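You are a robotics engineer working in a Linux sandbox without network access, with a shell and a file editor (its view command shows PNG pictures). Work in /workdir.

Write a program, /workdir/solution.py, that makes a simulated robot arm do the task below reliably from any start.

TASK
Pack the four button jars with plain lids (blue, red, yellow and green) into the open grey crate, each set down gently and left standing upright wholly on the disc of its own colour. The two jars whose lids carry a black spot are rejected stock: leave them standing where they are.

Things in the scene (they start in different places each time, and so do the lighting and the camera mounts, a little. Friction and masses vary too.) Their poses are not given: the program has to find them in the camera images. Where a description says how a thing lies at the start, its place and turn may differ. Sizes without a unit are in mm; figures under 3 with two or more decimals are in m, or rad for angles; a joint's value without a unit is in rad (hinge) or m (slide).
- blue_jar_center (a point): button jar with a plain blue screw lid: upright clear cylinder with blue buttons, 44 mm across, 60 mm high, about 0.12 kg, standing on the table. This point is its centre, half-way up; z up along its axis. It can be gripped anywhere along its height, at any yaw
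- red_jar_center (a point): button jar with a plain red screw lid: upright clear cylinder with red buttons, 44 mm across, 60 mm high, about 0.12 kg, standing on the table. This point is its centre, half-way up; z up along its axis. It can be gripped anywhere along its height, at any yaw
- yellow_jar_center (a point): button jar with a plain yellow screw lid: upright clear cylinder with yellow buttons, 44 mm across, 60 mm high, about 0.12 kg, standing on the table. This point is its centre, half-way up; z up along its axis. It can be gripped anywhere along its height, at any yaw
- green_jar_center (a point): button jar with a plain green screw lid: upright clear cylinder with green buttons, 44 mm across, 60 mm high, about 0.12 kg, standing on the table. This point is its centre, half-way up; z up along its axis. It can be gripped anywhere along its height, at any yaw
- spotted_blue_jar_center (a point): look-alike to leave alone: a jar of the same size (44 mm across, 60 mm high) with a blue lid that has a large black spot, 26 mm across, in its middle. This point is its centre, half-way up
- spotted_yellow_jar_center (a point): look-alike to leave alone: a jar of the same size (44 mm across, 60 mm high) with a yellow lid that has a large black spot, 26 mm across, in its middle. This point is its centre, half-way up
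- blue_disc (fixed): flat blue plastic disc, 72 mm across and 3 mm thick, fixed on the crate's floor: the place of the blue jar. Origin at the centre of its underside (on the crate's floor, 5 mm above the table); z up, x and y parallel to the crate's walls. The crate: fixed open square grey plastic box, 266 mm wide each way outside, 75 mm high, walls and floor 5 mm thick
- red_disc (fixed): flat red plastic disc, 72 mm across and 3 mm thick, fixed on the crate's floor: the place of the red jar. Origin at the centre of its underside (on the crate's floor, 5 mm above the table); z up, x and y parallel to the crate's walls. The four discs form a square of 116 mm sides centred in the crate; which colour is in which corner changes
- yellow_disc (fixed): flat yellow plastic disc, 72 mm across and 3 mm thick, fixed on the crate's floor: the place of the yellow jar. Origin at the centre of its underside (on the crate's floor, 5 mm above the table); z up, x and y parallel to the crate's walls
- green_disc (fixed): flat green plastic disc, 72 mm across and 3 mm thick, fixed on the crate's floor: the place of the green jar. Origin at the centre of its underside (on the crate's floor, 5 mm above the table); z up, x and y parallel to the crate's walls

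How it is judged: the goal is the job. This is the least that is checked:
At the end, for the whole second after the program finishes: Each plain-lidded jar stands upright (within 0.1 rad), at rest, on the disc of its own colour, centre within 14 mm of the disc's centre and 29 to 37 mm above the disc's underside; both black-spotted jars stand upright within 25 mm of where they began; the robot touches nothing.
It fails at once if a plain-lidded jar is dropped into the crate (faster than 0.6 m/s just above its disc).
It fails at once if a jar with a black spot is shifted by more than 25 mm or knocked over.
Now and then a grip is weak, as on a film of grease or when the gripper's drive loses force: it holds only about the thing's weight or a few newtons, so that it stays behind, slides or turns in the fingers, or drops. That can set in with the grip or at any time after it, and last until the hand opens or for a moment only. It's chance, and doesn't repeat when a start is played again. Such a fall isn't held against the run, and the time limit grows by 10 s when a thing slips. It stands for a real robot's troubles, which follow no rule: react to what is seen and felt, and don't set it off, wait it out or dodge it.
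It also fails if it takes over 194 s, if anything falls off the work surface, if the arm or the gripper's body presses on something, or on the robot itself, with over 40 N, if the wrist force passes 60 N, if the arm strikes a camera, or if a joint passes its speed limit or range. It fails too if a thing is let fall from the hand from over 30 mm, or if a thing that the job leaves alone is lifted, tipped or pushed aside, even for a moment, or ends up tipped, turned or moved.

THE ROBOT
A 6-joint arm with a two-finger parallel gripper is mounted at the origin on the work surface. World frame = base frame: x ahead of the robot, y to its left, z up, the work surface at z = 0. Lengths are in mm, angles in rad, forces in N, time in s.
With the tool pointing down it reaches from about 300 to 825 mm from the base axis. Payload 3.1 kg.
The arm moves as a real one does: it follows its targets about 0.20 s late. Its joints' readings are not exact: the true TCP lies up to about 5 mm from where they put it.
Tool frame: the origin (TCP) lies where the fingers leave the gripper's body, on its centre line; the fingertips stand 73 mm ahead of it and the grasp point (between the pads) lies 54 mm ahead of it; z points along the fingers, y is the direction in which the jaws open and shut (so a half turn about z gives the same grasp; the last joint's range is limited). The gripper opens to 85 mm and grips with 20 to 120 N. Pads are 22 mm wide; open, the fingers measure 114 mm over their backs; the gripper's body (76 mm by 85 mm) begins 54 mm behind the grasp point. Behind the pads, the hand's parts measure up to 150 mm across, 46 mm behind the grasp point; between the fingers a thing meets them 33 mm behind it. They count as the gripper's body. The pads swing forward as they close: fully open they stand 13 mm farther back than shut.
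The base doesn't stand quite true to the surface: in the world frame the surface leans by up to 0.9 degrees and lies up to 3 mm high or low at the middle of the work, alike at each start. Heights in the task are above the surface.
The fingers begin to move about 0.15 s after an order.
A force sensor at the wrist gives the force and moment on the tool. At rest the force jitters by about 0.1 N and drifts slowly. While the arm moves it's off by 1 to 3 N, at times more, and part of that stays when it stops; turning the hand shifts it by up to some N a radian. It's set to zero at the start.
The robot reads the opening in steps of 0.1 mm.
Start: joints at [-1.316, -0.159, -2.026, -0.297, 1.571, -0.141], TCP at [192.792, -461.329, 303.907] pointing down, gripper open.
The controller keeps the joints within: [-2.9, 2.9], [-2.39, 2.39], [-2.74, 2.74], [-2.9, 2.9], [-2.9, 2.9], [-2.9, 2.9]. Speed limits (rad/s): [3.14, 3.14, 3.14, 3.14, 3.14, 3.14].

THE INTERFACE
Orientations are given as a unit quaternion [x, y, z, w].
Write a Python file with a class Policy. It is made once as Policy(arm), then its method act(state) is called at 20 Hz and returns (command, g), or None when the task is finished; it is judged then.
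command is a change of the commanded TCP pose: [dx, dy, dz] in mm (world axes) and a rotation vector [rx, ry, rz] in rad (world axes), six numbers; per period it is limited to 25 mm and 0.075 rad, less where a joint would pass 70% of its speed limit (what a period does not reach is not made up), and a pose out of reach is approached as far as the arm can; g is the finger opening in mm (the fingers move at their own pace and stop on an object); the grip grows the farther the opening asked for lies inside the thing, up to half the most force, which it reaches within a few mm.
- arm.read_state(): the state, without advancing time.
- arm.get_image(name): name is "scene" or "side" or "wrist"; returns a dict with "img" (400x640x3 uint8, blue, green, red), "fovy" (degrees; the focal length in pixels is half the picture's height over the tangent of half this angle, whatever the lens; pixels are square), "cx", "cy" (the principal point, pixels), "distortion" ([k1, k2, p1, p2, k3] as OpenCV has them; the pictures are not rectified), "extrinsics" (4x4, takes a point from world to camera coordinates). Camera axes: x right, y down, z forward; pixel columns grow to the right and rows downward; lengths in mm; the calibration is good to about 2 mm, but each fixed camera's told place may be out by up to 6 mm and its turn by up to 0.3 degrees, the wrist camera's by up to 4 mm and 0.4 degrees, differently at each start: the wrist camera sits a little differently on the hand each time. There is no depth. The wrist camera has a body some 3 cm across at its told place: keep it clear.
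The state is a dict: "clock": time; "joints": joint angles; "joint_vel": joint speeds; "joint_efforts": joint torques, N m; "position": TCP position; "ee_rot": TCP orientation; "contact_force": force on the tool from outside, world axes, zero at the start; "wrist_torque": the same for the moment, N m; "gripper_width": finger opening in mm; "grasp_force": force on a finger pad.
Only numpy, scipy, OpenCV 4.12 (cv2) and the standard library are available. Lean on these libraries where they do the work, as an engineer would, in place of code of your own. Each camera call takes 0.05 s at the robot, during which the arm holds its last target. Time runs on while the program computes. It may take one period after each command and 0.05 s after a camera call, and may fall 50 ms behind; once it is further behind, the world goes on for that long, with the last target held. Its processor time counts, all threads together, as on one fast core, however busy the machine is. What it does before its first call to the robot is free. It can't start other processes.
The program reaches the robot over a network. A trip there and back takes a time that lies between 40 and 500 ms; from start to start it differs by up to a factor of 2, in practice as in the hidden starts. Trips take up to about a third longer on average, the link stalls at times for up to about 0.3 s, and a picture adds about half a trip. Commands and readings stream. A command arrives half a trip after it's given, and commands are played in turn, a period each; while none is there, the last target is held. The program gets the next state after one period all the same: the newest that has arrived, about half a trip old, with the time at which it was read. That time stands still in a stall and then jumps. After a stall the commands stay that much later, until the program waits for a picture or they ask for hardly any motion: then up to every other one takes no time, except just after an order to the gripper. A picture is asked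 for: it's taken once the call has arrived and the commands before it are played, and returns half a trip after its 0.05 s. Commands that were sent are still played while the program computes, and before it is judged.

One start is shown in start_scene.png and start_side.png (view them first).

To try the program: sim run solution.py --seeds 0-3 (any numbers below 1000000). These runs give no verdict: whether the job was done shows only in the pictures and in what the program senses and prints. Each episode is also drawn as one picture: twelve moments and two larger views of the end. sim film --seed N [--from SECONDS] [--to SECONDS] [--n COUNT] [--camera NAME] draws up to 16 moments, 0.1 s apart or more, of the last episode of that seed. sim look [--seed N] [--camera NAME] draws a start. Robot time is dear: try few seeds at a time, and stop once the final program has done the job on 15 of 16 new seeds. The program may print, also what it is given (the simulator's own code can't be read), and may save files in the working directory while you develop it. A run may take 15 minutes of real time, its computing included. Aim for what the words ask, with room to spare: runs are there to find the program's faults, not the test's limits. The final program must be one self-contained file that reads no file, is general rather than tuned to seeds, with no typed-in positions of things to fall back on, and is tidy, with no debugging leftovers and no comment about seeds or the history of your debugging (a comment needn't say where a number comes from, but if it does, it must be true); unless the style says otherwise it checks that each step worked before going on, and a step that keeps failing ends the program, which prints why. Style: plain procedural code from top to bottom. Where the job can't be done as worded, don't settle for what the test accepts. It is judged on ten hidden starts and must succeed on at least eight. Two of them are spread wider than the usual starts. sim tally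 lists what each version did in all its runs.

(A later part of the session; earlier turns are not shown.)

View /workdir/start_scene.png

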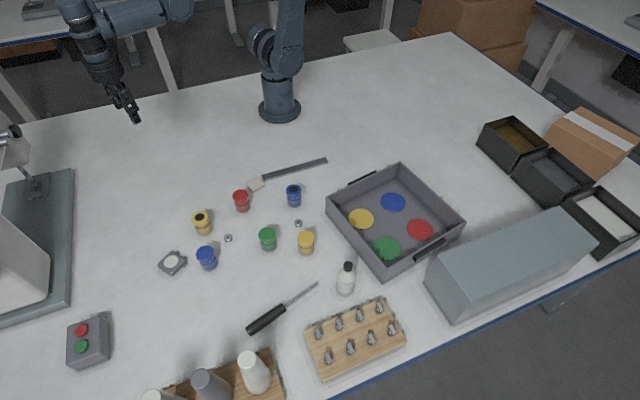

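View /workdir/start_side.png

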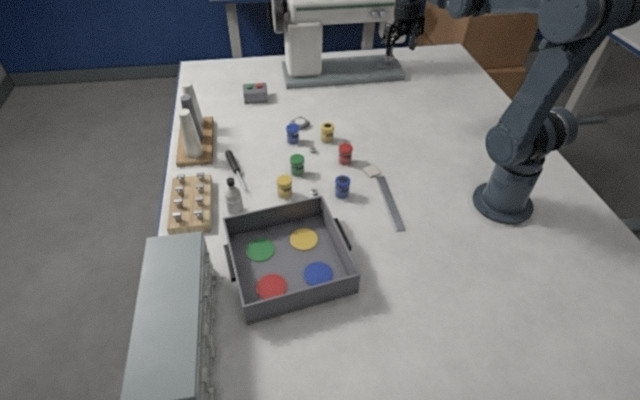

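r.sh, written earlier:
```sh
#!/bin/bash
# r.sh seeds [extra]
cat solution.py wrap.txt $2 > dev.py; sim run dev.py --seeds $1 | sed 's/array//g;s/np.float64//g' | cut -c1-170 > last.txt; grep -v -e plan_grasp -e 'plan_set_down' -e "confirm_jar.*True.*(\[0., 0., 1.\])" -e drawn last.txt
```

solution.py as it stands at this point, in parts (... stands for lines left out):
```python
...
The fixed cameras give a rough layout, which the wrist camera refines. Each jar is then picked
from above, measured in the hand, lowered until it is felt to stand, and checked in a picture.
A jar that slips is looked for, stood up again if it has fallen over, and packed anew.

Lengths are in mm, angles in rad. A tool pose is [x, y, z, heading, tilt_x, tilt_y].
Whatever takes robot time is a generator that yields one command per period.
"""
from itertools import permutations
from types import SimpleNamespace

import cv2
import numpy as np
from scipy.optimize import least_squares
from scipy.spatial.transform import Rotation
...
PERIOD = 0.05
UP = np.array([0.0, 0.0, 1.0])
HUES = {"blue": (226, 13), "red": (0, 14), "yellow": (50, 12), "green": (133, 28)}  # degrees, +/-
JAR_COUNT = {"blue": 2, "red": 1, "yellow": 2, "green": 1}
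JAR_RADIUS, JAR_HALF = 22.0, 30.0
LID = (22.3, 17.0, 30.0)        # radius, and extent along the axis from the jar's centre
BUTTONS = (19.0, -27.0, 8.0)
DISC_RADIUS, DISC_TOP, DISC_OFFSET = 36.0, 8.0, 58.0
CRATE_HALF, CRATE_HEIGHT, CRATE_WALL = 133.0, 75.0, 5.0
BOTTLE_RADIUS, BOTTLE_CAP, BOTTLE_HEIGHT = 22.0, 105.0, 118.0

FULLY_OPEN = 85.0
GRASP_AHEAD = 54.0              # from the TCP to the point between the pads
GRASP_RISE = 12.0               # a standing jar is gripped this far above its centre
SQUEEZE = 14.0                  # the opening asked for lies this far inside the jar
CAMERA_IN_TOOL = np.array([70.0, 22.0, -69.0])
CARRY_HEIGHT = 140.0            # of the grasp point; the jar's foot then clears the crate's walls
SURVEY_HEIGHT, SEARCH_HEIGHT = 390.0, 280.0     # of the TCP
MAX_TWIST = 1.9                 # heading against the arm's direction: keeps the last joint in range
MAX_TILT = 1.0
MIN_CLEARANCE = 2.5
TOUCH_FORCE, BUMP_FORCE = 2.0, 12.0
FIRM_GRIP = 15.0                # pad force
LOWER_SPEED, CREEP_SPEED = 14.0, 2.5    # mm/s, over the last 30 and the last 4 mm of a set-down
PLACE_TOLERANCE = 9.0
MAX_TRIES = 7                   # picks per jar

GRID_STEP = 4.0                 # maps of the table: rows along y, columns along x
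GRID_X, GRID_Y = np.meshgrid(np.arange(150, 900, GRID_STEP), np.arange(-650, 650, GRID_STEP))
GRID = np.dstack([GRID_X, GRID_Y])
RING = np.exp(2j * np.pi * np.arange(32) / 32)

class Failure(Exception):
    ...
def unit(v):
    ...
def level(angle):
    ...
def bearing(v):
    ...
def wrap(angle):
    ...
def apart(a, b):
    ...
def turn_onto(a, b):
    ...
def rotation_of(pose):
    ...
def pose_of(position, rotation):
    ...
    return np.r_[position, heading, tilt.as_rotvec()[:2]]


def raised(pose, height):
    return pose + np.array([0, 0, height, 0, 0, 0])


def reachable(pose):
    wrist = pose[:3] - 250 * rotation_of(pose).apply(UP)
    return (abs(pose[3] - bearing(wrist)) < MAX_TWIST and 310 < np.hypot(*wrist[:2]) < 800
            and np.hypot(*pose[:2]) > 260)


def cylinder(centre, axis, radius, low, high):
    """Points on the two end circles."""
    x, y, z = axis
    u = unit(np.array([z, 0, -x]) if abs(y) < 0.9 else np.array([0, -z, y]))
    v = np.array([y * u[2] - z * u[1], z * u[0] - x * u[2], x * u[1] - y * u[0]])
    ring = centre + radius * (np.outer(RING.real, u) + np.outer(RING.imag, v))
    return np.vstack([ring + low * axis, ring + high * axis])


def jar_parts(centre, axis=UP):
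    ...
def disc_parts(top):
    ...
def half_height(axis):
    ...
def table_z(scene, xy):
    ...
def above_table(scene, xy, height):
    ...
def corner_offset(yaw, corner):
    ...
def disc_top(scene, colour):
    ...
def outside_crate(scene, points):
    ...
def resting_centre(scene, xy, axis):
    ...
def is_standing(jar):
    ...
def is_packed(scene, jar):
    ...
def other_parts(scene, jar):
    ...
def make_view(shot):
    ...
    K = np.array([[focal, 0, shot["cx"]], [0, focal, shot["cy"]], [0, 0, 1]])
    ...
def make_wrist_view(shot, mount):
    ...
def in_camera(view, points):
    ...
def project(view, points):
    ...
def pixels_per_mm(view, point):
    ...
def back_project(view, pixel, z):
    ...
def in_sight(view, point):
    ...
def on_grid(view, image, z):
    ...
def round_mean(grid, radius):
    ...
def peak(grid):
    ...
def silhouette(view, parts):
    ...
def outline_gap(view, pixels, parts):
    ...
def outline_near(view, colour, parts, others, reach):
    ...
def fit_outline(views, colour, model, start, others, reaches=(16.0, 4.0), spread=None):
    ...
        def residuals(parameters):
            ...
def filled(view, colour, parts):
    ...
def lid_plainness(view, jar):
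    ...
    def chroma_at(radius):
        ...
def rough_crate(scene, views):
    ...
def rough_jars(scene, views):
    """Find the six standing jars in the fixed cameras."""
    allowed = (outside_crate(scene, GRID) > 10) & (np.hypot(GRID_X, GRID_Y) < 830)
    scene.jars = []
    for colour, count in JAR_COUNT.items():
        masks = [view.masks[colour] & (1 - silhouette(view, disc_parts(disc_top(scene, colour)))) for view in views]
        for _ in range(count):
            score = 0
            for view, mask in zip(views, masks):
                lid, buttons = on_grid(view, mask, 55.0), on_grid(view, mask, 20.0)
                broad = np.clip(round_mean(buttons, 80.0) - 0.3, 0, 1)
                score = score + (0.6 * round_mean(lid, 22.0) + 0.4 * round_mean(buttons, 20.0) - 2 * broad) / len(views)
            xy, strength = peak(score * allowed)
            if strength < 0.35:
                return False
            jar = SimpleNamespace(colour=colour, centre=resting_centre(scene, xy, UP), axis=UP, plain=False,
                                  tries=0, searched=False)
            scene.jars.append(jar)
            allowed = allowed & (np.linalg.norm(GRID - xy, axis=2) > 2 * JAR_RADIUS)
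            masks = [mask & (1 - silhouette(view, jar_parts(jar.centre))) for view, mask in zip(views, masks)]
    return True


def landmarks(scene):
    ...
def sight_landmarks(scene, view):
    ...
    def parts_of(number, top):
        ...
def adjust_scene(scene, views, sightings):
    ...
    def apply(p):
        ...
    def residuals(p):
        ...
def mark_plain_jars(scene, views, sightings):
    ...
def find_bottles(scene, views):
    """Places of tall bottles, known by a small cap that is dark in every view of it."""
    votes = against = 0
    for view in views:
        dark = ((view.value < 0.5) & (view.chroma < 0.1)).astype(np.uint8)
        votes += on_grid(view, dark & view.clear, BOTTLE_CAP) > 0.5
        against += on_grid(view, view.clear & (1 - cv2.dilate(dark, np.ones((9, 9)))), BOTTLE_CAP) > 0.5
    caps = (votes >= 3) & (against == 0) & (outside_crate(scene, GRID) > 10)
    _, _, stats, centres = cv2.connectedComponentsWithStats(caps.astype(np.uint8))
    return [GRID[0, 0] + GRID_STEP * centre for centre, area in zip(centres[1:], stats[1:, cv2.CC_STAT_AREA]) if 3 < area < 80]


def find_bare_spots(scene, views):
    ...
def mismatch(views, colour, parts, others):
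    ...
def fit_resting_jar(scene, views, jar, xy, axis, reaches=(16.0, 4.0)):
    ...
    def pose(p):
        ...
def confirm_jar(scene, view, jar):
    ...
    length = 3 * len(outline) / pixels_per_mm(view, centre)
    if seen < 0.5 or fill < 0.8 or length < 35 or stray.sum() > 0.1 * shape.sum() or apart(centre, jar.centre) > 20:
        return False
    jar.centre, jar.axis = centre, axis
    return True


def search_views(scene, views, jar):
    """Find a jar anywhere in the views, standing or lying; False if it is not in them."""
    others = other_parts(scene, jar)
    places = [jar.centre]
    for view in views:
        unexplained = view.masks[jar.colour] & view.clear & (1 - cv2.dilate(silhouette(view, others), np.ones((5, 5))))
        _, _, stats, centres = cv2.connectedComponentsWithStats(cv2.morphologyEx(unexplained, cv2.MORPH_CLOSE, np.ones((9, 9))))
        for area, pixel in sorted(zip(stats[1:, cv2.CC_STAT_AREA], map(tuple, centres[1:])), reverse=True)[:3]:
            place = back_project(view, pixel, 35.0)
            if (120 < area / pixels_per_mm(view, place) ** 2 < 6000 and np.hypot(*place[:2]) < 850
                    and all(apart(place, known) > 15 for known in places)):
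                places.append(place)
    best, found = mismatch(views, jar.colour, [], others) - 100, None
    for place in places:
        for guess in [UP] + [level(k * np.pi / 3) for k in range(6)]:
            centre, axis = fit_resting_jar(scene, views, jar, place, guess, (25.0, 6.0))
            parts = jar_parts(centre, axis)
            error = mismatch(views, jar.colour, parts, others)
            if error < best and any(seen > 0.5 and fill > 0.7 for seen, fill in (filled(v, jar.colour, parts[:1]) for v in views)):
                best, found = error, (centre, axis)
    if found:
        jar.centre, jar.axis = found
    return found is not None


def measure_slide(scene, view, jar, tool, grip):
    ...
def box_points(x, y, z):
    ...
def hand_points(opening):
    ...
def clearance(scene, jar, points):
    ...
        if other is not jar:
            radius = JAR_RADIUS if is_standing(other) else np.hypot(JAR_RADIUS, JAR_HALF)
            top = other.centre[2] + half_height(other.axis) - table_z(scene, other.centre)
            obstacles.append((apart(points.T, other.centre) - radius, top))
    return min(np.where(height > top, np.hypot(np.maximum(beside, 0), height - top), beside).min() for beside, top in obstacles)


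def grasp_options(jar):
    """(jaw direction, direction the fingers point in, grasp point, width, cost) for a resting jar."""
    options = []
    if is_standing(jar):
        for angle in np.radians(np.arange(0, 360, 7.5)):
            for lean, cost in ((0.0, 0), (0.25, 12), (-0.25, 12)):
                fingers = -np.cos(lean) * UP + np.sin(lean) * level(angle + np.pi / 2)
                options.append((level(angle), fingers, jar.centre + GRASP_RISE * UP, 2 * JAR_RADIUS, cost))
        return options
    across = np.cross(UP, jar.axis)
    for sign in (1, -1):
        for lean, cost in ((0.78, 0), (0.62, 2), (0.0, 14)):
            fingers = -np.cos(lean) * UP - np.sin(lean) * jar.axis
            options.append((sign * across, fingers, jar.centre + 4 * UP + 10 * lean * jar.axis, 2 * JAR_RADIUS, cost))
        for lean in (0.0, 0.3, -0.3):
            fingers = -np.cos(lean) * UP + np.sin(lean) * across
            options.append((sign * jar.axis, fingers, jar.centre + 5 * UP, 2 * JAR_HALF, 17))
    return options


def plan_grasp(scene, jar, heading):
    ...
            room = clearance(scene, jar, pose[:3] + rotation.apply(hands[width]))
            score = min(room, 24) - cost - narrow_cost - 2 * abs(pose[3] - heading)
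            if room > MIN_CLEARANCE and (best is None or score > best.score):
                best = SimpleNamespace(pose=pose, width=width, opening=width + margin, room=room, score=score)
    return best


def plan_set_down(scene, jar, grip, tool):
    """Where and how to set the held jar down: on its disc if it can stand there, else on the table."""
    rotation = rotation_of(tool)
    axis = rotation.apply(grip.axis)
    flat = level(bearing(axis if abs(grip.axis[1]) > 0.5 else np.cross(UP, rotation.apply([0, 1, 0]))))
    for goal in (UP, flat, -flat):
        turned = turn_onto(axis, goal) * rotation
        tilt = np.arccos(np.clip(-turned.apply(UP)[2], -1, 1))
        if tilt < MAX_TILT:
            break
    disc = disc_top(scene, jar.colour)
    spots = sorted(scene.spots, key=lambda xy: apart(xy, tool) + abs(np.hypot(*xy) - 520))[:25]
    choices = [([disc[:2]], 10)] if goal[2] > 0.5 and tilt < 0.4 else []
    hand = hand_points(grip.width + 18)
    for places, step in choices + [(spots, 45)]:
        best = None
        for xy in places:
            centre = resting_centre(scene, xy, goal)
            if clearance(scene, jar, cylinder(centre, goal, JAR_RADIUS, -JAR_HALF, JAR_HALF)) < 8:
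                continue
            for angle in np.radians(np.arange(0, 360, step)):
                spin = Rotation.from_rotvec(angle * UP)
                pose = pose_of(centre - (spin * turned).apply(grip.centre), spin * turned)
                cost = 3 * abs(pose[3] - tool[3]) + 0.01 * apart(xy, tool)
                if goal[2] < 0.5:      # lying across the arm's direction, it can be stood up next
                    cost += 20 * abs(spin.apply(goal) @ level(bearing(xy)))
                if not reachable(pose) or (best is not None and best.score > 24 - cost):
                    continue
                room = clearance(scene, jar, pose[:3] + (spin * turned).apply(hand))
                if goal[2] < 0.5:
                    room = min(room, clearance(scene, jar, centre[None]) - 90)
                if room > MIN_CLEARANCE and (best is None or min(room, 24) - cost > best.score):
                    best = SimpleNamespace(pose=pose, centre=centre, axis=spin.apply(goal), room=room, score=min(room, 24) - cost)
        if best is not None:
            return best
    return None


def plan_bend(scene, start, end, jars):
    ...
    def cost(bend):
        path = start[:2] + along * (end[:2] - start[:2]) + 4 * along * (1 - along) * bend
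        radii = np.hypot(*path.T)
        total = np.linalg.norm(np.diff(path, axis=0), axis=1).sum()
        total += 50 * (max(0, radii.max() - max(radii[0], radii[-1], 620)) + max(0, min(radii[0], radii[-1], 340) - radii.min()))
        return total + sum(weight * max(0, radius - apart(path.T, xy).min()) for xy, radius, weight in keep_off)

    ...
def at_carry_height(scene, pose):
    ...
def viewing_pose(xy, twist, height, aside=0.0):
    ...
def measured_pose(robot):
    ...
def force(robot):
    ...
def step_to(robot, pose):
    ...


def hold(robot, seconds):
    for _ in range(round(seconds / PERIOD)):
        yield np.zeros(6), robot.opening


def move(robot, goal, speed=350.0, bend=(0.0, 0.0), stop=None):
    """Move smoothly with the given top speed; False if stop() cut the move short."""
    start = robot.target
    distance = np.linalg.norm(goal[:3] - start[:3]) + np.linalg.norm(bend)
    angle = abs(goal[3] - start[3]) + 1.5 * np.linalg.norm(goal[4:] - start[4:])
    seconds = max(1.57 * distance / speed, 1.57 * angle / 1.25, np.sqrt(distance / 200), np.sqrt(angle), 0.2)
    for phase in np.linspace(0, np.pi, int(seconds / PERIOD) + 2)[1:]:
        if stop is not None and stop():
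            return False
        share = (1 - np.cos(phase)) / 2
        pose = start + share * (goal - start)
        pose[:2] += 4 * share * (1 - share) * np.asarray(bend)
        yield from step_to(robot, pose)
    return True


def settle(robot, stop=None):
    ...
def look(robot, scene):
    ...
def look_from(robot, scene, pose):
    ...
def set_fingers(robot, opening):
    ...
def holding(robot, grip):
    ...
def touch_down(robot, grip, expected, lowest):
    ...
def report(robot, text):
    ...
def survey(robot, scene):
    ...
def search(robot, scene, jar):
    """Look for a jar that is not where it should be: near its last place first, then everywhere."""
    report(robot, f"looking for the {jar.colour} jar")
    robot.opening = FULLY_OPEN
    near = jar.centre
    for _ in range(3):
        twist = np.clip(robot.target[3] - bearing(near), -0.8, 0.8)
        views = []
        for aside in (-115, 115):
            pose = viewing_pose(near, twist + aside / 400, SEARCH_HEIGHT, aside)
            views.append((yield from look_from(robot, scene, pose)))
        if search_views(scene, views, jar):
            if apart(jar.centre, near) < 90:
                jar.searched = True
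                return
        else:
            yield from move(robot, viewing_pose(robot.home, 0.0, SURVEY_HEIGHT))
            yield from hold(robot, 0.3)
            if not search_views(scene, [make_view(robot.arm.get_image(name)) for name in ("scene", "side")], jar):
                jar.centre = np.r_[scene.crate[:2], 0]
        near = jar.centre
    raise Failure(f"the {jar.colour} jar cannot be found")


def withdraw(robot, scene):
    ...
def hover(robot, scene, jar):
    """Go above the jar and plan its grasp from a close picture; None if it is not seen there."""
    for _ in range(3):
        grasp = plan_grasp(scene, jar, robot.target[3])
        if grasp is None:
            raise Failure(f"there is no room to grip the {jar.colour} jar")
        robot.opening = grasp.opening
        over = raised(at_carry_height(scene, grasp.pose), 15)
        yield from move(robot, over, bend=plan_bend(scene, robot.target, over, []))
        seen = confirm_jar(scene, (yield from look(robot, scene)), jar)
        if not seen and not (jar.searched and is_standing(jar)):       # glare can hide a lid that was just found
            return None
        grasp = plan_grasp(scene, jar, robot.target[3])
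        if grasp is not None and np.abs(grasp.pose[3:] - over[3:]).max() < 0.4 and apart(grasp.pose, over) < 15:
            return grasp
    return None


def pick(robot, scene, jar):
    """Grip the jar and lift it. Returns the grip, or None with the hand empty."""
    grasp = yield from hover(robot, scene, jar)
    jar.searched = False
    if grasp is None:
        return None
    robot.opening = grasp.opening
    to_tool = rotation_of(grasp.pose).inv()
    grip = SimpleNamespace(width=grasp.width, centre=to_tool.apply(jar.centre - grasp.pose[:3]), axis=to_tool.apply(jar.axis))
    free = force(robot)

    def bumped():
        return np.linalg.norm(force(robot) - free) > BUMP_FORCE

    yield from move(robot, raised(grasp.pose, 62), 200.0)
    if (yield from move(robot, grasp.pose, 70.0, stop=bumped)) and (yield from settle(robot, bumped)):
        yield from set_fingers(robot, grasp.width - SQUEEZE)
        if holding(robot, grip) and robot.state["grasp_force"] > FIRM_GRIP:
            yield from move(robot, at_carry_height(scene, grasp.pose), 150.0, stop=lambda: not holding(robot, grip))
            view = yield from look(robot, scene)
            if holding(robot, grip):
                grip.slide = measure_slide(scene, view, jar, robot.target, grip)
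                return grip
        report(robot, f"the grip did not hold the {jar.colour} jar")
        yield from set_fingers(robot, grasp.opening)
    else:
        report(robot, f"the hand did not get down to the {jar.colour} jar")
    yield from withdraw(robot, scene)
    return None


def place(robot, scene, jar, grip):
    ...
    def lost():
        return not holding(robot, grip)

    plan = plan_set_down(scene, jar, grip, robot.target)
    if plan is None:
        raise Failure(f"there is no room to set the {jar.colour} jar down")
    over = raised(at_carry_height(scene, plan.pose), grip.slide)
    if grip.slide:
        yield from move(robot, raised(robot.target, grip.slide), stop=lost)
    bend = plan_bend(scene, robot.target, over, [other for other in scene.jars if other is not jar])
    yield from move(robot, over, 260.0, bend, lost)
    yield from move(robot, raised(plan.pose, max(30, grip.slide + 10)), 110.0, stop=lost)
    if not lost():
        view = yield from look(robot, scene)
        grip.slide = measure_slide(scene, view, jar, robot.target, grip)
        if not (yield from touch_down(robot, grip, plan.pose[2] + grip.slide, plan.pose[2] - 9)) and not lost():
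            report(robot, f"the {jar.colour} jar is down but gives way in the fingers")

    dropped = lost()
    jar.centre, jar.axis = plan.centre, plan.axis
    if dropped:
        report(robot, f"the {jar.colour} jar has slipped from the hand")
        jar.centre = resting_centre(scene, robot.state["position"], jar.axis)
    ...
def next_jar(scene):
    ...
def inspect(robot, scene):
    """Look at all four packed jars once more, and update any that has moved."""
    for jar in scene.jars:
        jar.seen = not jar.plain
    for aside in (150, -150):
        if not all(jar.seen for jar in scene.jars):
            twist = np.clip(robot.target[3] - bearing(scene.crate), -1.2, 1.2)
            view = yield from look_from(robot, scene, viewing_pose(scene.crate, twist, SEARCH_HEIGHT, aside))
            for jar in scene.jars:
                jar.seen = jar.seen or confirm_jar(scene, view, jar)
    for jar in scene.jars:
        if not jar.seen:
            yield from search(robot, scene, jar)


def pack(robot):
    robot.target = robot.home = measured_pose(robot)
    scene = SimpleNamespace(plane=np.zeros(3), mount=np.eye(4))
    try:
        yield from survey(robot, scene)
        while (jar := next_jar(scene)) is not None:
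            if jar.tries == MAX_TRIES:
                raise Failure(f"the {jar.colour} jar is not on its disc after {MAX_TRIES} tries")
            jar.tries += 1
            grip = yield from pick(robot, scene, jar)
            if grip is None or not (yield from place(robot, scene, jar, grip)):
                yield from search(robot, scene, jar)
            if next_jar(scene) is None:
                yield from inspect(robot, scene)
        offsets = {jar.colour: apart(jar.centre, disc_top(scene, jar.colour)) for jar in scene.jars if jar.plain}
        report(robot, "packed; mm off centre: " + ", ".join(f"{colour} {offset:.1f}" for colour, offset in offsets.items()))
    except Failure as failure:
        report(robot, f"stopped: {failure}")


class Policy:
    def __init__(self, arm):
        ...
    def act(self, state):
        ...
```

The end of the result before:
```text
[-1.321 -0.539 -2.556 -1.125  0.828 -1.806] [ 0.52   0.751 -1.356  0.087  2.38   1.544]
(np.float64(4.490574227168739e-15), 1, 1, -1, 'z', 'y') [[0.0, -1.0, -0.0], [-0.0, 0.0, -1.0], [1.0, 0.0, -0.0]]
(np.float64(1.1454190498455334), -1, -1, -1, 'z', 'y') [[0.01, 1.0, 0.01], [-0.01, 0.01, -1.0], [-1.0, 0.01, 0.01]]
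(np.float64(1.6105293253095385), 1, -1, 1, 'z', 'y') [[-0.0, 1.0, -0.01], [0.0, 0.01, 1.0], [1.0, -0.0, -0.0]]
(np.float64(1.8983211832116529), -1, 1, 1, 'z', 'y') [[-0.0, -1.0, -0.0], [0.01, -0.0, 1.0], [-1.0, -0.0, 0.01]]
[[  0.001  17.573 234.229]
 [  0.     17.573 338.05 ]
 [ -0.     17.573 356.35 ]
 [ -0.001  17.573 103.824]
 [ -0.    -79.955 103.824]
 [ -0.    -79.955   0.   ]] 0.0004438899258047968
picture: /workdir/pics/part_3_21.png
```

```bash
cd /workdir; python3 - <<'E'
s=open('solution.py').read()
def cut(a,b,new):
    global s
    i=s.index(a); j=s.index(b,i); s=s[:i]+new+s[j:]
def rep(a,b):
    global s
    assert s.count(a)==1,(a,s.count(a)); s=s.replace(a,b)
cut("def reachable(pose):","def cylinder",'''def wrist_link(pose):
    """Both ends of the link that carries the hand, and the direction of the arm's plane."""
    fingers = rotation_of(pose).apply(UP)
    outer = pose[:3] - WRIST_TO_TCP * fingers
    azimuth = bearing(outer) - np.arcsin(min(ARM_OFFSET / np.hypot(*outer[:2]), 1))
    return outer - WRIST_LINK * unit(np.cross(fingers, level(azimuth + np.pi / 2))), outer, azimuth


def reachable(pose):
    """Whether elbow and last joint stay in range, and the wrist link above the crate."""
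    inner, outer, azimuth = wrist_link(pose)
    radial = inner @ level(azimuth)
    twist = np.arccos(np.clip(unit(outer - inner) @ rotation_of(pose).apply([1, 0, 0]), -1, 1))
    return (radial > 100 and 150 < np.hypot(radial, inner[2] - SHOULDER_HEIGHT) < 660 and inner[2] > 145
            and twist < MAX_TWIST and abs(pose[3] - azimuth) < MAX_TWIST)


''')
rep("MAX_TWIST = 1.9                 # heading against the arm's direction: keeps the last joint in range\n","SHOULDER_HEIGHT, ARM_OFFSET, WRIST_LINK, WRIST_TO_TCP, WRIST_RADIUS = 234.0, 70.0, 208.0, 160.0, 50.0\nMAX_TWIST = 2.2                 # of the last joint\n")
cut("def grasp_options","def plan_set_down",'''def room_at(scene, jar, pose, hand):
    """Room around the hand and the wrist link; none if the fingertips would touch the ground."""
    points = pose[:3] + rotation_of(pose).apply(hand)
    lowest = points[np.argmin(points[:, 2])]
    if lowest[2] < resting_centre(scene, lowest, UP)[2] - JAR_HALF + 1:
        return 0.0
    link = np.linspace(*wrist_link(pose)[:2], 8)
    return min(clearance(scene, jar, points), clearance(scene, jar, link) - WRIST_RADIUS)


def merit(room):
    return min(room, AMPLE_ROOM) - 2 * max(0, 7 - room)


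def grasp_options(jar):
    """(jaw direction, direction the fingers point in, grasp point, width, cost) for a resting jar.

    A lying jar is best gripped leaning towards its lid, from where one turn stands it up.
    """
    options = []
    if is_standing(jar):
        for angle, (lean, cost) in product(np.radians(np.arange(0, 360, 7.5)), ((0.0, 0), (0.25, 12), (-0.25, 12))):
            fingers = -np.cos(lean) * UP + np.sin(lean) * level(angle + np.pi / 2)
            options.append((level(angle), fingers, jar.centre + GRASP_RISE * UP, 2 * JAR_RADIUS, cost))
        return options
    for sign, (roll, roll_cost) in product((1, -1), ((0.0, 0), (0.25, 5), (-0.25, 5))):
        above = Rotation.from_rotvec(roll * jar.axis).apply(UP)
        for lean, along, rise, cost in ((0.78, 8, 4, 0), (0.64, 7, 4, 2), (0.78, 18, 6, 5), (0.64, 18, 7, 6), (0.0, 0, 4, 16),
                                        (0.0, 0, 9, 18), (0.35, 15, 8, 20), (-0.35, -15, 8, 20), (-0.7, -15, 6, 22)):
            fingers = -np.cos(lean) * above - np.sin(lean) * jar.axis
            point = jar.centre + rise * above + along * jar.axis
            options.append((sign * np.cross(above, jar.axis), fingers, point, 2 * JAR_RADIUS, cost + roll_cost))
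        for rise, cost in ((5, 19), (13, 22)):
            options.append((sign * jar.axis, -above, jar.centre + rise * above, 2 * JAR_HALF, cost + roll_cost))
    return options


def plan_grasp(scene, jar, tool):
    """The grasp with the most room around the hand, for the least turning; None if none has room."""
    best = None
    options = grasp_options(jar)
    for margin, narrow_cost in ((24.0, 0), (12.0, 8)):
        hands = {width: hand_points(width + margin) for width in {option[3] for option in options}}
        for jaws, fingers, point, width, cost in options:
            if best is not None and best.score > AMPLE_ROOM - cost - narrow_cost:
                continue
            rotation = Rotation.from_matrix(np.c_[np.cross(jaws, fingers), jaws, fingers])
            pose = pose_of(point - GRASP_AHEAD * fingers, rotation)
            if not reachable(pose):
                continue
            room = room_at(scene, jar, pose, hands[width])
            score = merit(room) - cost - narrow_cost - 2 * np.abs(pose[3:] - tool[3:]).sum()
            if room > MIN_ROOM and (best is None or score > best.score):
                best = SimpleNamespace(pose=pose, width=width, opening=width + margin, room=room, score=score)
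    return best


''')
rep("import permutations","import permutations, product")
rep("MIN_CLEARANCE = 2.5","MIN_ROOM, AMPLE_ROOM = 2.5, 24.0")
s=s.replace("plan_grasp(scene, jar, robot.target[3])","plan_grasp(scene, jar, robot.target)")
rep("best.score > 24 - cost):","best.score > AMPLE_ROOM - cost):")
rep("room = clearance(scene, jar, pose[:3] + (spin * turned).apply(hand))","room = room_at(scene, jar, pose, hand)")
rep("if room > MIN_CLEARANCE and (best is None or min(room, 24) - cost > best.score):","if room > MIN_ROOM and (best is None or merit(room) - cost > best.score):")
rep("score=min(room, 24) - cost)","score=merit(room) - cost)")
rep("choices + [(spots, 45)]","choices + [(spots, 30)]")
rep('''    spots = sorted(scene.spots, key=lambda xy: apart(xy, tool) + abs(np.hypot(*xy) - 520))[:25]
''','''    spots = [xy for xy in scene.spots if clearance(scene, jar, above_table(scene, xy, 0)[None]) > 50]
    spots = sorted(spots, key=lambda xy: apart(xy, tool) + 2 * abs(np.hypot(*xy) - 530))[:40]
''')
rep("min(radii[0], radii[-1], 340)","min(radii[0], radii[-1], 400)")
rep("390.0, 280.0 ","390.0, 310.0 ")
rep("for aside in (-115, 115)","for aside in (-125, 125)")
rep("for aside in (150, -150)","for aside in (160, -160)")
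rep('resting_centre(scene, robot.state["position"], jar.axis)','resting_centre(scene, (robot.state["position"] + robot.target[:3]) / 2, jar.axis)')
rep("speed=350.0","speed=420.0")
rep("1.57 * angle / 1.25","1.57 * angle / 1.35")
rep("            if next_jar(scene) is None:\n","            if next_jar(scene) is None and robot.state[\"clock\"] < LAST_INSPECTION:\n")
rep("MAX_TRIES = 7 ","LAST_INSPECTION = 180.0         # s; after this there is no time for a second look at the packed jars\nMAX_TRIES = 7 ")
open('solution.py','w').write(s)
E
cat > t4.py <<'E'
import pickle,glob,time,numpy as np
from solution import *
np.set_printoptions(precision=2,suppress=True,linewidth=170)
L=pickle.load(open('d/run_22431476.pkl','rb'))
print([ (round(np.hypot(wrist_link(p)[0]@level(wrist_link(p)[2]),wrist_link(p)[0][2]-234)), round(np.sqrt(338**2+356.35**2+2*338*356.35*np.cos(s['joints'][2])))) for s,_,_ in L['states'][::200] for p in [pose_of(s['position'],Rotation.from_quat(s['ee_rot']))]])
sc=L['ev'][0][3]
vs=[make_view(p[1]) for p in L['pics'][:2]]+[make_wrist_view(p[1],sc.mount) for p in L['pics'][2:6]]
o=[cv2.resize(np.clip(on_grid(v,v.value*v.clear,105)[110:180,110:180]*200,0,255).astype(np.uint8),None,fx=4,fy=4) for v in vs]
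cv2.imwrite('m.png',np.hstack(o))
for f in ('d/run_22335849.pkl','d/run_22431476.pkl'):
    L=pickle.load(open(f,'rb')); e=[e for e in L['ev'] if e[0]=='search_views'][-1]; sc=e[3]; jar=sc.jars[e[4][0]]
    t=time.process_time(); g=plan_grasp(sc,jar,e[5]); print(g,time.process_time()-t)
    r=rotation_of(g.pose).inv(); grip=SimpleNamespace(width=g.width,centre=r.apply(jar.centre-g.pose[:3]),axis=r.apply(jar.axis))
    t=time.process_time(); print(plan_set_down(sc,jar,grip,g.pose),time.process_time()-t)
E
python3 t4.py
```

View /workdir/m.png

```text
[(368, 368), (440, 440), (248, 248), (504, 504), (349, 349), (306, 306), (417, 417), (376, 376), (359, 359), (431, 431), (375, 375), (405, 405), (400, 400), (464, 464), (441, 441), (374, 374)]
None 0.08421166899999988
Traceback (most recent call last):
  File "/workdir/t4.py", line 13, in <module>
    r=rotation_of(g.pose).inv(); grip=SimpleNamespace(width=g.width,centre=r.apply(jar.centre-g.pose[:3]),axis=r.apply(jar.axis))
                  ^^^^^^
AttributeError: 'NoneType' object has no attribute 'pose'
```

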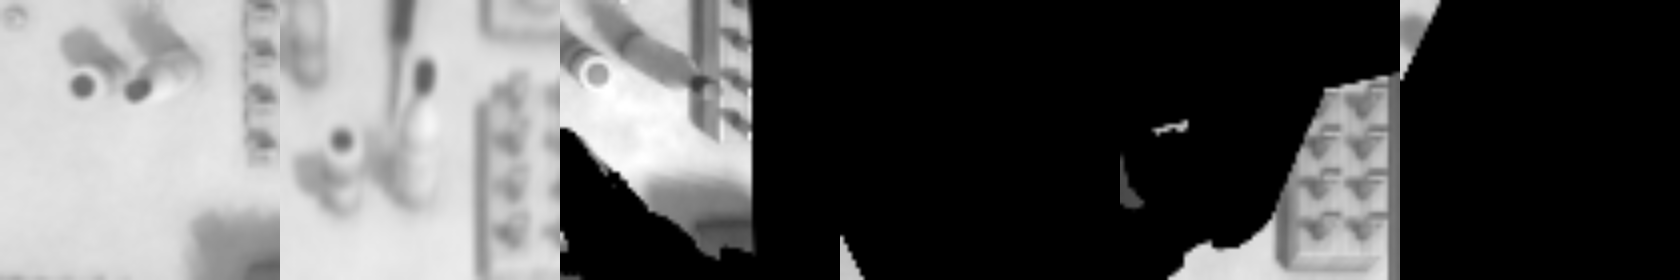

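```bash
cd /workdir; python3 - <<'E'
s=open('solution.py').read()
def cut(a,b,new):
    global s
    i=s.index(a); j=s.index(b,i); s=s[:i]+new+s[j:]
cut("        votes += on_grid","    caps =",'''        slack = np.ones((7, 7))
        votes += cv2.dilate(on_grid(view, dark & view.clear, BOTTLE_CAP), slack) > 0.5
        against += cv2.erode(on_grid(view, view.clear & (1 - dark), BOTTLE_CAP), slack) > 0.5
''')
s=s.replace("if 3 < area < 80]","if 15 < area < 250]")
open('solution.py','w').write(s)
E
cat > t4.py <<'E'
import pickle,glob,time,numpy as np
from solution import *
np.set_printoptions(precision=2,suppress=True,linewidth=170)
for f in sorted(glob.glob('d/**/run*',recursive=True)):
    L=pickle.load(open(f,'rb')); sc=L['ev'][0][3]
    vs=[make_view(p[1]) for p in L['pics'][:2]]+[make_wrist_view(p[1],sc.mount) for p in L['pics'][2:6]]
    print(f,[b.round().tolist() for b in find_bottles(sc,vs)])
L=pickle.load(open('d/run_22335849.pkl','rb')); e=[e for e in L['ev'] if e[0]=='search_views'][-1]; sc=e[3]; jar=sc.jars[e[4][0]]
print(jar,[(j.colour,j.centre) for j in sc.jars],sc.crate)
for jaws,fingers,point,width,cost in grasp_options(jar)[:33]:
    rotation = Rotation.from_matrix(np.c_[np.cross(jaws, fingers), jaws, fingers]); pose = pose_of(point - GRASP_AHEAD * fingers, rotation)
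    print(fingers,point-jar.centre,width,cost,reachable(pose),round(room_at(sc,jar,pose,hand_points(width+12)),1),round(clearance(sc,jar,pose[:3]+rotation.apply(hand_points(width+12))),1))
E
python3 t4.py
```

```text
d/old/run_21765847.pkl [[755.0, -71.0]]
d/old/run_21882562.pkl [[736.0, -92.0]]
d/old/run_21894078.pkl [[501.0, -644.0], [705.0, -55.0]]
d/old/run_21902583.pkl [[748.0, -84.0]]
d/run_22251874.pkl [[466.0, -644.0], [526.0, -643.0], [748.0, -83.0]]
d/run_22253645.pkl [[730.0, -67.0], [792.0, 449.0]]
d/run_22255848.pkl [[703.0, -100.0]]
d/run_22266754.pkl [[764.0, -57.0]]
d/run_22335849.pkl [[735.0, -56.0]]
d/run_22431476.pkl [[734.0, -126.0], [725.0, 293.0]]
namespace(colour='red', centre=array([547.47, 303.08,  27.87]), axis=array([ 0.03, -1.  ,  0.  ]), plain=np.True_, tries=1, searched=False) [('blue', array([ 447.87, -244.01,   30.49])), ('blue', array([ 678.12, -129.09,   29.19])), ('red', array([547.47, 303.08,  27.87])), ('yellow', array([ 569.58, -375.81,   30.6 ])), ('yellow', array([480.8 , 296.17,  36.14])), ('green', array([ 379.24, -417.56,   31.46]))] [537.57 237.93   0.01]
[-0.02  0.7  -0.71] [ 0.22 -8.    4.  ] 44.0 0 True -11.7 -11.7
[-0.02  0.6  -0.8 ] [ 0.19 -7.    4.  ] 44.0 2 True -15.5 -15.5
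[-0.02  0.7  -0.71] [  0.49 -17.99   6.  ] 44.0 5 True -2.8 -2.8
[-0.02  0.6  -0.8 ] [  0.49 -17.99   7.  ] 44.0 6 True -4.4 -4.4
[-0.  0. -1.] [0. 0. 4.] 44.0 16 True -16.0 -16.0
[-0.  0. -1.] [0. 0. 9.] 44.0 18 True -16.0 -16.0
[-0.01  0.34 -0.94] [  0.41 -14.99   8.  ] 44.0 20 True -11.7 -11.7
[ 0.01 -0.34 -0.94] [-0.41 14.99  8.  ] 44.0 20 True -3.3 -3.3
[ 0.02 -0.64 -0.76] [-0.41 14.99  6.  ] 44.0 22 True -2.5 -2.5
[-0. -0. -1.] [0. 0. 5.] 60.0 19 True 0.7 0.7
[-0. -0. -1.] [ 0.  0. 13.] 60.0 22 True 0.7 0.7
[ 0.16  0.71 -0.69] [-0.77 -8.02  3.88] 44.0 5 False 0.0 -13.4
[ 0.18  0.6  -0.78] [-0.8  -7.02  3.88] 44.0 7 False 0.0 -18.8
[ 0.16  0.71 -0.69] [ -0.99 -18.03   5.81] 44.0 10 False 0.0 -6.1
[ 0.18  0.6  -0.78] [ -1.24 -18.04   6.78] 44.0 11 False 0.0 -8.2
[ 0.25  0.01 -0.97] [-0.99 -0.03  3.88] 44.0 21 True 0.0 -20.7
[ 0.25  0.01 -0.97] [-2.23 -0.06  8.72] 44.0 23 True -20.2 -20.2
[ 0.22  0.35 -0.91] [ -1.57 -15.05   7.75] 44.0 25 True -19.5 -19.5
[ 0.24 -0.34 -0.91] [-2.39 14.94  7.75] 44.0 25 True -10.3 -10.3
[ 0.21 -0.64 -0.74] [-1.89 14.95  5.81] 44.0 27 True 0.0 -2.5
[ 0.25  0.01 -0.97] [-1.24 -0.03  4.84] 60.0 24 True 0.5 0.5
[ 0.25  0.01 -0.97] [-3.22 -0.09 12.6 ] 60.0 27 True 0.5 0.5
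[-0.19  0.7  -0.69] [ 1.21 -7.97  3.88] 44.0 5 True 0.0 0.1
[-0.21  0.59 -0.78] [ 1.18 -6.97  3.88] 44.0 7 True 0.0 -0.5
[-0.19  0.7  -0.69] [  1.97 -17.95   5.81] 44.0 10 True 0.0 3.7
[-0.21  0.59 -0.78] [  2.22 -17.95   6.78] 44.0 11 True 0.0 2.7
[-0.25 -0.01 -0.97] [0.99 0.03 3.88] 44.0 21 True 0.0 -1.2
[-0.25 -0.01 -0.97] [2.23 0.06 8.72] 44.0 23 True -0.0 -0.0
[-0.24  0.34 -0.91] [  2.39 -14.94   7.75] 44.0 25 True 0.7 0.7
[-0.22 -0.35 -0.91] [ 1.57 15.05  7.75] 44.0 25 True -2.3 -2.3
[-0.17 -0.65 -0.74] [ 1.08 15.03  5.81] 44.0 27 True 0.0 -2.5
[-0.25 -0.01 -0.97] [1.24 0.03 4.84] 60.0 24 True 0.9 0.9
[-0.25 -0.01 -0.97] [ 3.22  0.09 12.6 ] 60.0 27 True 1.2 1.2
```

```bash
cd /workdir; python3 - <<'E'
s=open('solution.py').read()
def rep(a,b):
    global s
    assert s.count(a)==1,(a,s.count(a)); s=s.replace(a,b)
rep("point = jar.centre + rise * above + along","point = jar.centre + (rise + 20 * abs(roll * lean)) * above + along")
rep("= 2.5, 24.0","= 1.5, 24.0")
rep("(outside_crate(scene, GRID) > 10)\n    _, _","(outside_crate(scene, GRID) > 20)\n    _, _")
rep("    if (yield from move(robot, grasp.pose, 70.0, stop=bumped))","    speed = 70.0 if grasp.room > 7 else 30.0\n    if (yield from move(robot, grasp.pose, speed, stop=bumped))")
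open('solution.py','w').write(s)
E
sed -i 's/\[25,0,-15,-35\]\[int(scene.crate\[0\]\*10)%4\]/{5:-35,6:-15,7:70}.get(int(scene.crate[0]\/\/10)%10+2*(int(scene.crate[0]\/\/10)%10==3),60)/' drop.txt; ./r.sh 20,21,23,24 drop.txt
```

```text
seed 20: ran (126.15 s, 0.53 s of it while the program computed)
  peaks (forces smoothed over 0.04 s; joint_speed as a share of its limit): {'wrist_N': 12.13, 'joint_speed': 0.45}
  printed:
    [14.2] adjust_scene 5 (([-0.3 , -0.44,  0.34]), ([-1.15, -0.43, -0.27]), ([537.63, 237.97,   0.01]), [4, 4, 4, 4])
    [14.2] find_bottles 5 [([734.79, -56.11])]
    [23.0] measure_slide 7 (0, 43.0, 49.5)
    [28.8] measure_slide 8 (0, 43.0, 50.3)
    [33.6] touch True -1.3 [-3.78 -7.54  1.13]
    [45.7] measure_slide 11 (0, 42.8, 60.9)
    [45.7] DROP AT -35
    47 s: the red jar has slipped from the hand
    48 s: looking for the red jar
    [53.0] search_views 13 ('red', True, ([565.35, 233.4 ,  35.95]), ([0., 0., 1.]))
    [61.4] measure_slide 15 (0, 42.6, 61.0)
    [64.6] measure_slide 16 (6, 42.6, 60.8)
    [69.6] touch True -2.8 [-3.53 -8.22  1.66]
    [82.1] measure_slide 19 (0, 42.8, 60.9)
    [86.7] measure_slide 20 (0, 42.8, 61.0)
    [91.0] touch True -0.0 [-3.97 -7.61  1.36]
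    [103.9] measure_slide 23 (0, 42.9, 60.9)
    [110.1] measure_slide 24 (0, 42.9, 60.9)
    [115.6] touch True -3.2 [-3.8  -7.97  1.91]
    [121.6] confirm_jar 26 ('yellow', False, ([480.24, 295.48,  36.15]), ([0., 0., 1.]), (1.1))
    124 s: packed; mm off centre: blue 1.7, red 8.3, yellow 0.8, green 1.2
    d/run_22698723.pkl
seed 21: ran (150.16 s, 0.89 s of it while the program computed)
  peaks (forces smoothed over 0.04 s; joint_speed as a share of its limit): {'wrist_N': 12.63, 'joint_speed': 0.45}
  printed:
    [12.8] adjust_scene 5 (([ 1.16, -2.41, -0.27]), ([-0.68, -0.34, -0.55]), ([568.23, 187.59,   1.41]), [5, 5, 4, 5])
    [12.8] find_bottles 5 [([ 737.67, -136.33])]
    [20.9] measure_slide 7 (0, 42.8, 61.2)
    [25.5] measure_slide 8 (0, 42.8, 61.1)
    [29.2] touch True 1.1 [-3.01 -0.41  2.71]
    [41.3] measure_slide 11 (0, 42.8, 61.2)
    [41.3] DROP AT -15
    45 s: the red jar has slipped from the hand
    45 s: looking for the red jar
    [49.9] search_views 13 ('red', True, ([558.44, 119.3 ,  28.46]), ([-0.14, -0.99,  0.  ]))
    [52.3] confirm_jar 14 ('red', True, ([549.96, 121.04,  28.48]), ([-0.23, -0.97,  0.  ]), (142.4))
    [58.0] measure_slide 15 (0, 42.1, 62.3)
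    [62.4] measure_slide 16 (0, 42.1, 62.1)
    [64.7] touch True 5.8 [-2.13 -2.63  4.13]
    [67.6] confirm_jar 17 ('red', True, ([338.32, 335.21,  20.01]), ([ 0.71, -0.7 ,  0.  ]), (312.9))
    [69.8] confirm_jar 18 ('red', True, ([337.87, 333.87,  20.02]), ([ 0.73, -0.68,  0.  ]), (312.9))
    [75.8] measure_slide 19 (0, 42.4, 61.7)
    [80.9] measure_slide 20 (0, 42.4, 61.6)
    [84.6] touch True 0.9 [-1.17 -3.47  3.05]
    [96.0] measure_slide 23 (0, 42.8, 60.8)
    [100.4] measure_slide 24 (0, 42.8, 60.8)
    [105.6] touch True -2.7 [-2.7  -1.89  3.14]
    [116.8] measure_slide 27 (8, 42.5, 62.2)
    [121.8] measure_slide 28 (6, 42.5, 62.3)
    [125.2] touch True 1.0 [-3.08 -2.18  3.62]
    [135.6] measure_slide 31 (0, 42.8, 61.0)
    [138.6] measure_slide 32 (0, 42.8, 60.9)
    [143.0] touch True -0.5 [-2.54 -2.51  1.68]
    149 s: packed; mm off centre: blue 0.9, red 4.1, yellow 1.4, green 2.0
    d/run_22716985.pkl
seed 23: ran (137.03 s, 0.55 s of it while the program computed)
  peaks (forces smoothed over 0.04 s; joint_speed as a share of its limit): {'wrist_N': 7.96, 'joint_speed': 0.45}
  printed:
    [13.2] adjust_scene 5 (([0.62, 0.01, 0.01]), ([ 0.06, -0.35, -0.13]), ([442.99, 300.94,   1.41]), [5, 4, 4, 5])
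    [13.2] find_bottles 5 [([705.77, -79.8 ])]
    [21.0] measure_slide 7 (0, 42.8, 61.1)
    [26.8] measure_slide 8 (0, 42.8, 61.0)
    [31.5] touch True -1.5 [-8.3   2.39  1.95]
    [43.9] measure_slide 11 (0, 42.9, 61.1)
    [43.9] DROP AT 60
    47 s: the yellow jar has slipped from the hand
    48 s: looking for the yellow jar
    [52.4] search_views 13 ('yellow', True, ([500.4 ,  81.45,  21.95]), ([ 0.98, -0.22,  0.  ]))
    [56.4] confirm_jar 14 ('yellow', True, ([502.13,  81.77,  21.94]), ([ 0.98, -0.2 ,  0.  ]), (267.3))
    [62.1] measure_slide 15 (0, 42.0, 61.9)
    [67.7] measure_slide 16 (0, 42.0, 61.9)
    [71.2] touch True 1.3 [-9.5   1.48  2.12]
    [81.7] measure_slide 19 (0, 42.8, 60.9)
    [85.4] measure_slide 20 (0, 42.8, 61.0)
    [90.2] touch True -1.9 [-8.13  2.52  1.03]
    [101.0] measure_slide 23 (0, 42.8, 61.2)
    [105.0] measure_slide 24 (0, 42.6, 62.0)
    [107.6] touch True 3.4 [-8.02  2.32  1.35]
    [118.7] measure_slide 27 (0, 42.8, 61.2)
    [123.8] measure_slide 28 (0, 42.8, 61.1)
    [127.9] touch True -0.2 [-7.87  2.56  1.24]
    [133.1] confirm_jar 30 ('red', False, ([396.77, 368.65,  37.92]), ([0., 0., 1.]), (2.2))
    135 s: packed; mm off centre: blue 1.4, red 2.8, yellow 1.9, green 1.0
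    d/run_22708634.pkl
seed 24: ran (173.42 s, 0.82 s of it while the program computed)
  peaks (forces smoothed over 0.04 s; joint_speed as a share of its limit): {'wrist_N': 12.4, 'joint_speed': 0.45}
  printed:
    [14.5] adjust_scene 5 (([-2.54, -3.66,  0.14]), ([-2.25, -0.09, -0.33]), ([471.13, 203.69,  -0.  ]), [5, 4, 4, 6])
    [14.5] find_bottles 5 [([767.01, -74.43])]
    [23.4] measure_slide 7 (0, 42.9, 61.1)
    [30.5] measure_slide 8 (0, 42.9, 60.9)
    [34.9] touch True -0.3 [ 1.47 -2.6   2.85]
    [47.3] measure_slide 11 (0, 42.9, 61.2)
    [47.3] DROP AT 70
    49 s: the yellow jar has slipped from the hand
    49 s: looking for the yellow jar
    [54.6] search_views 13 ('yellow', True, ([484.3 ,  -2.44,  19.78]), ([ 0.88, -0.48,  0.  ]))
    [57.4] confirm_jar 14 ('yellow', True, ([484.29,  -2.21,  19.78]), ([ 0.88, -0.48,  0.  ]), (267.6))
    [63.6] measure_slide 15 (0, 58.9, 66.2)
    [68.2] measure_slide 16 (0, 58.9, 66.2)
    [70.8] touch True 4.4 [-0.3  -0.49  2.01]
    [74.0] confirm_jar 17 ('yellow', True, ([ 338.48, -228.76,   20.66]), ([-0.47, -0.88,  0.  ]), (526.1))
    [78.6] confirm_jar 18 ('yellow', True, ([ 340.08, -227.47,   20.65]), ([-0.44, -0.9 ,  0.  ]), (524.4))
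    [85.0] measure_slide 19 (0, 42.8, 60.4)
    [90.2] measure_slide 20 (6, 42.8, 60.6)
    [95.2] touch True -2.6 [0.68 2.64 0.47]
    [107.6] measure_slide 23 (0, 42.9, 60.8)
    [113.5] measure_slide 24 (0, 42.9, 60.8)
    [119.7] touch True -4.7 [-0.6  -0.89  1.27]
    [132.0] measure_slide 27 (0, 42.8, 60.8)
    [136.6] measure_slide 28 (0, 42.8, 61.0)
    [140.2] touch True 1.9 [-1.11 -0.8   2.62]
    [152.4] measure_slide 31 (0, 42.9, 61.0)
    [157.8] measure_slide 32 (0, 42.9, 60.9)
    [162.9] touch True -1.6 [-1.22 -0.7   3.28]
    [168.9] confirm_jar 34 ('yellow', False, ([532.25, 260.75,  34.86]), ([0., 0., 1.]), (3.1))
    172 s: packed; mm off centre: blue 1.5, red 1.5, yellow 1.7, green 2.5
    d/run_22729146.pkl
4 run
```

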